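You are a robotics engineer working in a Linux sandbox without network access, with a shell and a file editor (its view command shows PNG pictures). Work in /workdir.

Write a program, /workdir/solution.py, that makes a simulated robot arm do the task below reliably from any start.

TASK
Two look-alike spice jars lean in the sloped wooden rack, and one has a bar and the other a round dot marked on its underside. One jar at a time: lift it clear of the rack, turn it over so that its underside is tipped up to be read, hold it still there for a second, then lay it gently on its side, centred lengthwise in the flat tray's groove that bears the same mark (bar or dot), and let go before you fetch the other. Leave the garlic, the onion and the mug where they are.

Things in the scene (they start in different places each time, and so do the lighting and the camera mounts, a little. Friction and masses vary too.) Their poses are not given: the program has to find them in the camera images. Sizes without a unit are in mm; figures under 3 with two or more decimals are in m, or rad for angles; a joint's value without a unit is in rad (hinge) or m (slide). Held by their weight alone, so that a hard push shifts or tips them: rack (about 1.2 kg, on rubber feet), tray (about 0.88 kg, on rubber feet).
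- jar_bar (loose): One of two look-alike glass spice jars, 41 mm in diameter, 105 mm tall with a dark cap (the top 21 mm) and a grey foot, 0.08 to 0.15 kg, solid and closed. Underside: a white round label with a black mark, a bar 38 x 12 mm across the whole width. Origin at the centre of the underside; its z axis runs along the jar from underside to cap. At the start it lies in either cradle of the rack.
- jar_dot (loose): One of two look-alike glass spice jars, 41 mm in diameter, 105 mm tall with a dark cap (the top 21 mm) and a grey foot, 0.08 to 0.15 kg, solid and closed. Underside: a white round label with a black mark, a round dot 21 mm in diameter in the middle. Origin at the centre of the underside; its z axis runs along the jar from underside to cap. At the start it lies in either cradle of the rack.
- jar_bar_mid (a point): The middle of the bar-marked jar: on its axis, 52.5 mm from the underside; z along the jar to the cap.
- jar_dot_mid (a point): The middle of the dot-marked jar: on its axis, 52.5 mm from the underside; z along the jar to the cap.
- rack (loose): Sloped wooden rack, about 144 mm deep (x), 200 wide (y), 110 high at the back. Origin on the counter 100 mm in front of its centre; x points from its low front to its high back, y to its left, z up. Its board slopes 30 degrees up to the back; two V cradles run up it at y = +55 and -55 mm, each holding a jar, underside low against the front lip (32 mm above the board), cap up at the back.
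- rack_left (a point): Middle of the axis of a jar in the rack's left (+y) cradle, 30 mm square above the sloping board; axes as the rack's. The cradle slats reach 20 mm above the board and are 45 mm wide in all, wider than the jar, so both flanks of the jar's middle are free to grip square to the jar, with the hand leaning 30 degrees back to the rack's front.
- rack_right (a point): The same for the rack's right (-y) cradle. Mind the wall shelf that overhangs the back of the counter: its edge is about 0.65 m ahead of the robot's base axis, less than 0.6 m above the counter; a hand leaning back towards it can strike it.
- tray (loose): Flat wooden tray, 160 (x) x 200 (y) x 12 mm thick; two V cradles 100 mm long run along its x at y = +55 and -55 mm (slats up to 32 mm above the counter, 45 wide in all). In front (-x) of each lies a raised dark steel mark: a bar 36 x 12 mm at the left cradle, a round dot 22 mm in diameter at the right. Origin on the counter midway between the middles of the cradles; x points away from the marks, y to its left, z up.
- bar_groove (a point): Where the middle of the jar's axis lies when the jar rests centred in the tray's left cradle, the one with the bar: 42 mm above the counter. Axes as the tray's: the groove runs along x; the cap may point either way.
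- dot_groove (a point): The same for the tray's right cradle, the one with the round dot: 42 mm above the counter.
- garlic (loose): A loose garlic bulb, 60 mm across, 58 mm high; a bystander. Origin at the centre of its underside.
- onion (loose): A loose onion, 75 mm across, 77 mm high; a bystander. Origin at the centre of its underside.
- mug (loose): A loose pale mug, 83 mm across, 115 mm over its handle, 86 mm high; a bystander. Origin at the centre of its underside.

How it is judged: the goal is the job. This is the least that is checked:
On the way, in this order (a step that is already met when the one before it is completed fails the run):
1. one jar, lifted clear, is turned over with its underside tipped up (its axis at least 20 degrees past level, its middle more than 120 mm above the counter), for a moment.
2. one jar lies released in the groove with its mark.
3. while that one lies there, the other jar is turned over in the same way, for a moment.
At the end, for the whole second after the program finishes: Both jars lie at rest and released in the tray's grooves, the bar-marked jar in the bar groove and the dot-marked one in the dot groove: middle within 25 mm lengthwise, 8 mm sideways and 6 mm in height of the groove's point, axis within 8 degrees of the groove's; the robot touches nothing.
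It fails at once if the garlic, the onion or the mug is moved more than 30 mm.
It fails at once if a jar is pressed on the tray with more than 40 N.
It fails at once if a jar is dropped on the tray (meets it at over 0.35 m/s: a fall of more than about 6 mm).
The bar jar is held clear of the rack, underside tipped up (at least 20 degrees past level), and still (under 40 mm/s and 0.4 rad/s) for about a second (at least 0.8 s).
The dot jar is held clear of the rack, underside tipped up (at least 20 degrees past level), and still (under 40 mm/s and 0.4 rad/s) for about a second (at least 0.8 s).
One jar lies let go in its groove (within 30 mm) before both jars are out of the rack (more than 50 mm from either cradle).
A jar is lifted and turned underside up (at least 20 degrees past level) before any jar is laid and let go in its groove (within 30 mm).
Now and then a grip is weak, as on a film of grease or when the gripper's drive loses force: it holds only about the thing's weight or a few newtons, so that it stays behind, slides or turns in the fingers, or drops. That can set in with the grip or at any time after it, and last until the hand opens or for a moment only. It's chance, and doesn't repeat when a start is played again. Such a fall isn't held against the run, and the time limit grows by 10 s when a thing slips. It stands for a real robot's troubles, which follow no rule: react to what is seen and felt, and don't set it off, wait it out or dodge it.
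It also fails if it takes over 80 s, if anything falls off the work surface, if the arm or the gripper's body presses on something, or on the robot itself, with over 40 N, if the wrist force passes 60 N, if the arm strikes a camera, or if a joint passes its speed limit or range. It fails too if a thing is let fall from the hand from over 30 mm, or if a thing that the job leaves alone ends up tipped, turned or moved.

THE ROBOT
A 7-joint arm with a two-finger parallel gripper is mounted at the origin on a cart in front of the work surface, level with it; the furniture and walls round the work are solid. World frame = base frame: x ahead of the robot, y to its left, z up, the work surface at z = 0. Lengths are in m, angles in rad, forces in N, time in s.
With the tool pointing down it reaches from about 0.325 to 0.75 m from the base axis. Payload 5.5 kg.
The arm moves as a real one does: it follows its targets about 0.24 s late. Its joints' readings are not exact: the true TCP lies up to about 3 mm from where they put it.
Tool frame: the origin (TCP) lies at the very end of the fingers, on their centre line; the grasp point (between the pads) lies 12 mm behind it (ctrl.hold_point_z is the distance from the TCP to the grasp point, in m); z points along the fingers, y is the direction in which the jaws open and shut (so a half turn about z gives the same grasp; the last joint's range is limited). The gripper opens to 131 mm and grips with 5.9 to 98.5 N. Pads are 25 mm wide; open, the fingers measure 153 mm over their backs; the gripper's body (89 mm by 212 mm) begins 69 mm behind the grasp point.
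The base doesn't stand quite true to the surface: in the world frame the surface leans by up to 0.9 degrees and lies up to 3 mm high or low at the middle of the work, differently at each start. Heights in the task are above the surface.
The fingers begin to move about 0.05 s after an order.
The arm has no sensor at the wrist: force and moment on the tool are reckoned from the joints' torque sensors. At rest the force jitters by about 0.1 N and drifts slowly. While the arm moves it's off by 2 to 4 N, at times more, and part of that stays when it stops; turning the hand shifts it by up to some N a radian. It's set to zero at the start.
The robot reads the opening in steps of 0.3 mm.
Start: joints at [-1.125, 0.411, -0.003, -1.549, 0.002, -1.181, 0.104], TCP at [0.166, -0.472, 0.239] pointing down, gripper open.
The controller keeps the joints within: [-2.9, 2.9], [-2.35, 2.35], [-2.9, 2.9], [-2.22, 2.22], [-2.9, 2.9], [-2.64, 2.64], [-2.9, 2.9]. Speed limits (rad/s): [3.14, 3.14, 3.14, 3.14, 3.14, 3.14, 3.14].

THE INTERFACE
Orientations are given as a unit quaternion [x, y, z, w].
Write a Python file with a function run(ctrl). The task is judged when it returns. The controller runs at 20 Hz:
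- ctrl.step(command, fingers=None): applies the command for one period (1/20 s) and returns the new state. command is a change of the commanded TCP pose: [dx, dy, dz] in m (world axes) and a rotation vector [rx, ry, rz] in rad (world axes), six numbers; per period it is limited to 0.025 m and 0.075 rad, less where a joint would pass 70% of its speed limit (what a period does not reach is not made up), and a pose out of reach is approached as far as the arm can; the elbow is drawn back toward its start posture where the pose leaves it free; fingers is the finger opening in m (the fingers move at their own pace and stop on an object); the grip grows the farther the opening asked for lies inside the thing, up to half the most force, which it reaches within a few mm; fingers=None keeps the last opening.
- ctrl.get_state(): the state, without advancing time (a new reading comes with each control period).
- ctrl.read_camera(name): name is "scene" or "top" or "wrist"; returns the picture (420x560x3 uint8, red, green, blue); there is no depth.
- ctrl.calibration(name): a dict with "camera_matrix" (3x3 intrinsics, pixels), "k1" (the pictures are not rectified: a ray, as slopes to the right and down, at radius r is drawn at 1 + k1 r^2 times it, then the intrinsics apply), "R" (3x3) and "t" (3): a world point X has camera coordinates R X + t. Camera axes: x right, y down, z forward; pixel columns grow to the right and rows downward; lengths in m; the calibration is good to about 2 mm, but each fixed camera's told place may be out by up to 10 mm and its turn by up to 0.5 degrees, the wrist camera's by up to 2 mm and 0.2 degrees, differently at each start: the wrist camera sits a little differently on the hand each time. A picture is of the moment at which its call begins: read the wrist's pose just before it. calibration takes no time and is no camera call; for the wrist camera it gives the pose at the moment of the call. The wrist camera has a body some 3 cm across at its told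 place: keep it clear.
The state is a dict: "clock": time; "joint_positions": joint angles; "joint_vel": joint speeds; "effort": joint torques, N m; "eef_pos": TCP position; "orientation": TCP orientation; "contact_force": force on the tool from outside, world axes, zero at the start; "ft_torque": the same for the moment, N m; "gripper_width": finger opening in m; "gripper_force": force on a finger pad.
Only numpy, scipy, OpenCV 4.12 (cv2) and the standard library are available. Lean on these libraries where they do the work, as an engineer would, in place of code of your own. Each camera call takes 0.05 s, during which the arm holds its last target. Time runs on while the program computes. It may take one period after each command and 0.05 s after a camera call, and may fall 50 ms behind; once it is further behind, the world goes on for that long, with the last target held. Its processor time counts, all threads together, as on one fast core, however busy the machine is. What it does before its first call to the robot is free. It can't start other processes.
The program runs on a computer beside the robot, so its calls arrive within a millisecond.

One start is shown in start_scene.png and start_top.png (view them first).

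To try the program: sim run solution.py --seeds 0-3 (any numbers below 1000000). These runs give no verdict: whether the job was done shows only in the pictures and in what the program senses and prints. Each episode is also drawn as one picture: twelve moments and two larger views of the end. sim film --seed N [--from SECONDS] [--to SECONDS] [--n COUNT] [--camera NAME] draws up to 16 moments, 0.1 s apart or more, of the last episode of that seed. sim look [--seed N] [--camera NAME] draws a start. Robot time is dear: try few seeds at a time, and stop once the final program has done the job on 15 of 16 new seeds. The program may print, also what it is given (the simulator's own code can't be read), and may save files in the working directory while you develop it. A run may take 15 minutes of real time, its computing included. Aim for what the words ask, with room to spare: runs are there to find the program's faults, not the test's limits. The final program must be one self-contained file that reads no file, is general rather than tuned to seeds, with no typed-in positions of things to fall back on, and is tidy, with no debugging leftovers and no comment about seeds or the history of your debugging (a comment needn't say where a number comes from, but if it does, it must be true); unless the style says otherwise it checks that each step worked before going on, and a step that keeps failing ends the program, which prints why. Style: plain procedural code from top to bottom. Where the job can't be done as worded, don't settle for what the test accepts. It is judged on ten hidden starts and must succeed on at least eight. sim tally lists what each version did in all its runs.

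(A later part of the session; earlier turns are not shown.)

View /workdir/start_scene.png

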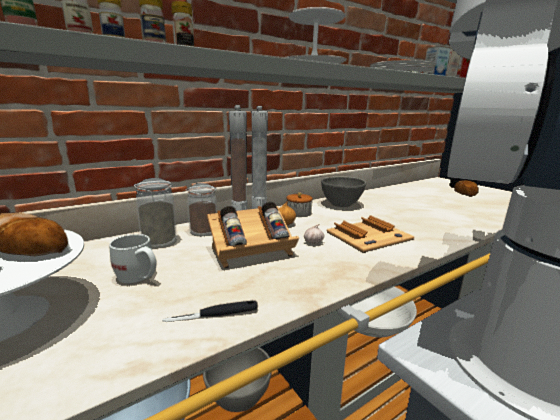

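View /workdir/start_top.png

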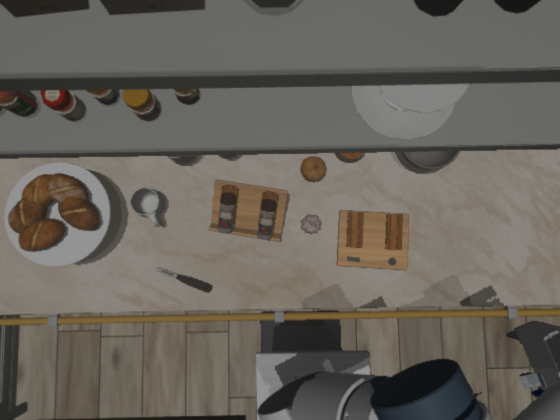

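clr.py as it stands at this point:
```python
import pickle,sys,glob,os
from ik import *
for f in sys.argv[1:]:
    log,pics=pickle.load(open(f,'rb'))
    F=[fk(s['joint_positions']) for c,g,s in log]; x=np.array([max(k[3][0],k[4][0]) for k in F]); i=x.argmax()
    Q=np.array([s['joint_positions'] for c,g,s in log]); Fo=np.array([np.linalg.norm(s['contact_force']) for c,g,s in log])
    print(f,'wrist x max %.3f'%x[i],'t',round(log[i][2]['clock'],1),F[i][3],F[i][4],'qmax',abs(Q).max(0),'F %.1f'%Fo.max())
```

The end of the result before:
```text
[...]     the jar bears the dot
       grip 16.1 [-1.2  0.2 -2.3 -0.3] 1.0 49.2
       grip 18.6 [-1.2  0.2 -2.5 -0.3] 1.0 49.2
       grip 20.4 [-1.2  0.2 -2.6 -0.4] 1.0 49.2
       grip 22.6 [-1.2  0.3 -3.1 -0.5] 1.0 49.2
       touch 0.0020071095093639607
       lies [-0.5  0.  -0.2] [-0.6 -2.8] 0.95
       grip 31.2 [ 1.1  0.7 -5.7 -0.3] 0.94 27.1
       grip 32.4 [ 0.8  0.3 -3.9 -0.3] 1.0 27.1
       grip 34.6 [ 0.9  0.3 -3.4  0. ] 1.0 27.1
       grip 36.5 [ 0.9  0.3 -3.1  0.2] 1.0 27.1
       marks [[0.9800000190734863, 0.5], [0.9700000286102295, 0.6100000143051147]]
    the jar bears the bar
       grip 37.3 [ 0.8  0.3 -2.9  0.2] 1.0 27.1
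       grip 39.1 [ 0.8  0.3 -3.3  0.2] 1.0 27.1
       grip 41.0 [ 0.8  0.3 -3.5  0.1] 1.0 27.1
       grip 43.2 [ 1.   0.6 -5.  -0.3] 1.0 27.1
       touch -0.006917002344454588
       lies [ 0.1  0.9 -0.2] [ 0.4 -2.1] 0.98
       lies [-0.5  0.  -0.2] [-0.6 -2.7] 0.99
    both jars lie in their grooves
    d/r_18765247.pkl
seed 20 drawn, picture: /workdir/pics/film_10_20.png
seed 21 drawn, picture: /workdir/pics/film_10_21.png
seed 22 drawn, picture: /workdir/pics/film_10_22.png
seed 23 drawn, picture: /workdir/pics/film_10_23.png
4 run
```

```bash
cd /workdir; python3 clr.py d/r_187*; python3 -c "
import pickle,numpy as np
log,p=pickle.load(open('d/r_18765247.pkl','rb'))
for c,g,s in log:
    if 29.3<s['clock']<30.9 or 43.9<s['clock']<45.8: print(round(s['clock'],2),g,s['contact_force'].round(1),s['gripper_width'],round(s['gripper_force'],1),s['eef_pos'][2].round(4))
log,p=pickle.load(open('d/r_18753593.pkl','rb'))
for c,g,s in log:
    if np.linalg.norm(s['contact_force'])>9: print(round(s['clock'],2),g,s['contact_force'].round(1),s['gripper_width'],s['eef_pos'].round(4))
"
```

View /workdir/pics/film_10_20.png

```text
d/r_18749484.pkl wrist x max 0.519 t 5.2 [0.48 0.28 0.59] [0.52 0.22 0.59] qmax [1.13 0.88 0.54 2.   0.75 1.18 1.87] F 13.2
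d/r_18753593.pkl wrist x max 0.521 t 36.5 [ 0.52 -0.26  0.5 ] [ 0.48 -0.32  0.49] qmax [1.13 0.8  0.28 2.12 0.65 1.5  2.06] F 23.1
d/r_18756881.pkl wrist x max 0.526 t 13.6 [ 0.53 -0.21  0.5 ] [ 0.49 -0.27  0.49] qmax [1.13 0.76 0.27 2.14 0.62 1.44 2.02] F 16.1
d/r_18765247.pkl wrist x max 0.502 t 4.7 [0.46 0.27 0.59] [0.5  0.21 0.59] qmax [1.13 0.9  0.56 2.03 0.77 1.18 1.87] F 22.3
29.35 0.075 [-3.2  4.4  1.8] 0.07503 0.0 0.0847
29.4 0.075 [-3.6  4.3  1.9] 0.07503 0.0 0.0838
29.45 0.075 [-3.6  4.4  1. ] 0.07503 0.0 0.0828
29.5 0.075 [-2.8  4.8 -0.1] 0.07503 0.0 0.0819
29.55 0.075 [-3.2  3.9  0.2] 0.07503 0.0 0.081
29.6 0.075 [-3.   3.7  0.4] 0.07503 0.0 0.0804
29.65 0.075 [-2.5  3.3 -0.1] 0.07503 0.0 0.08
29.7 0.025 [-2.4  3.4 -0.2] 0.07503 0.0 0.0799
29.75 0.025 [-2.5  3.2  0.1] 0.06984499999999999 0.0 0.0798
29.8 0.025 [-2.4  3.8 -0.1] 0.06039 0.0 0.0798
29.85 0.025 [-2.5  3.7 -0.1] 0.049409999999999996 0.0 0.0799
29.9 0.025 [-3.7  3.7  1. ] 0.04026 49.4 0.0799
29.95 0.025 [-4.9  3.7  1.6] 0.04026 49.2 0.0799
30.0 0.025 [-5.7  3.2  2.9] 0.04026 49.2 0.0799
30.05 0.025 [-5.3  3.2  3.6] 0.04026 49.2 0.0798
30.1 0.025 [-4.6  2.4  3.4] 0.04026 36.3 0.0798
30.15 0.025 [-3.9  2.4  3.1] 0.04026 28.1 0.0797
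30.2 0.025 [-3.5  2.   2.7] 0.04026 27.2 0.0797
30.25 0.025 [-3.   2.   2.7] 0.04026 27.1 0.0796
30.3 0.025 [-2.5  2.   2.3] 0.04026 27.1 0.0795
30.35 0.025 [-2.5  1.8  2.4] 0.04026 27.1 0.0794
30.4 0.025 [-2.6  2.   2.3] 0.04026 27.1 0.0793
30.45 0.025 [-2.7  2.   2.2] 0.04026 27.1 0.0792
30.5 0.025 [-1.8  1.9  2.2] 0.04026 27.1 0.0791
30.55 0.025 [-1.5  2.3  2.2] 0.04026 27.1 0.0791
30.6 0.025 [-2.   2.9  2.2] 0.04026 27.1 0.0788
30.65 0.025 [-1.3  5.  -0.1] 0.04026 27.1 0.0787
30.7 0.025 [-1.5  5.1 -0.7] 0.04026 27.1 0.0793
30.75 0.025 [-4.1  3.2 -1.3] 0.04026 27.1 0.0811
30.8 0.025 [-4.9  2.8 -0.9] 0.04026 27.1 0.0844
30.85 0.025 [-4.3  5.1 -1. ] 0.04026 27.1 0.0886
43.95 0.025 [-3.4  4.5 -0.8] 0.04026 27.1 0.0481
44.0 0.025 [-3.9  4.2 -0.1] 0.04026 27.1 0.0476
44.05 0.025 [-4.8  4.  -0.9] 0.04026 27.1 0.047
44.1 0.025 [-4.2  3.5 -0.3] 0.04026 27.1 0.0465
44.15 0.025 [-3.8  2.8 -0.1] 0.04026 27.1 0.0459
44.2 0.025 [-4.1  2.6  0.2] 0.04026 27.1 0.0454
44.25 0.025 [-4.6  2.  -0.2] 0.04026 27.1 0.0448
44.3 0.025 [-4.4  1.8 -0.5] 0.04026 27.1 0.0443
44.35 0.025 [-4.2  2.5 -1. ] 0.04026 27.1 0.0437
44.4 0.025 [-4.   2.7 -1. ] 0.04026 27.1 0.0432
44.45 0.025 [-4.4  2.7 -1.5] 0.04026 27.1 0.0426
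44.5 0.025 [-4.2  2.5 -1.4] 0.04026 27.1 0.0421
44.55 0.025 [-3.9  3.1 -1.8] 0.04026 27.1 0.0415
44.6 0.025 [-4.9  5.2  1.5] 0.04026 27.1 0.041
44.65 0.025 [-4.7  5.3  1.3] 0.04026 27.1 0.0406
44.7 0.025 [-4.5  6.9  1.3] 0.04026 27.1 0.04
44.75 0.025 [-4.5  6.9  1.5] 0.04026 27.1 0.0395
44.8 0.025 [-3.7  7.3  2.2] 0.04026 27.1 0.0389
44.85 0.025 [-3.6  7.6  2.3] 0.04026 27.1 0.0383
44.9 0.025 [-3.7  7.2  2.1] 0.04026 27.1 0.0378
44.95 0.025 [-3.8  7.7  2.3] 0.04026 27.1 0.0372
45.0 0.025 [-4.3  7.6  3.4] 0.04026 27.1 0.0367
45.05 0.025 [-3.9  8.   3.7] 0.04026 27.1 0.0361
45.1 0.025 [-4.5  7.8  3.2] 0.04026 27.1 0.0355
45.15 0.025 [-3.3  7.3  3.2] 0.04026 27.1 0.035
45.2 0.025 [-2.7  6.7  3.3] 0.04026 27.1 0.0344
45.25 0.025 [-3.5  7.2  3.8] 0.04026 27.1 0.0338
45.3 0.025 [-3.9  9.2 10.7] 0.04026 49.3 0.0333
45.35 0.025 [-5.3 10.5 15.2] 0.04026 49.2 0.0333
45.4 0.025 [-5.7 12.3 17.8] 0.04026 49.2 0.033
45.45 0.025 [-5.  11.3 14.4] 0.04026 49.2 0.0328
45.5 0.025 [-4.6 11.1 10.4] 0.04026 49.2 0.0328
45.55 0.025 [-4.5 10.3  8.3] 0.04026 49.3 0.0328
45.6 0.075 [-4.4 10.1  6.2] 0.04026 49.3 0.0329
45.65 0.075 [-4.1  4.  -0.7] 0.04514 0.0 0.0329
45.7 0.075 [-3.2  2.9 -0.3] 0.054595 0.0 0.0331
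45.75 0.075 [-3.1  3.2 -0.5] 0.065575 0.0 0.0333
24.45 0.025 [-5.6 -3.3  7.9] 0.04026 [0.4424 0.2388 0.0338]
24.5 0.025 [-7.5 -3.  15.5] 0.04026 [0.4425 0.2388 0.0338]
24.55 0.025 [-9.5 -3.  20.7] 0.04026 [0.4425 0.2388 0.0337]
24.6 0.025 [-9.6 -3.3 20.7] 0.04026 [0.4425 0.2389 0.0337]
24.65 0.025 [-8.9 -3.4 16. ] 0.04026 [0.4425 0.2389 0.0337]
24.7 0.025 [-8.1 -3.7 12.6] 0.04026 [0.4425 0.2389 0.0338]
24.75 0.075 [-8.  -4.1 11.1] 0.04026 [0.4425 0.2388 0.0338]
47.9 0.025 [-4.2  1.5  9.7] 0.04026 [0.4612 0.1301 0.0345]
47.95 0.025 [-4.4  0.5  8.9] 0.04026 [0.4612 0.1303 0.0343]
```

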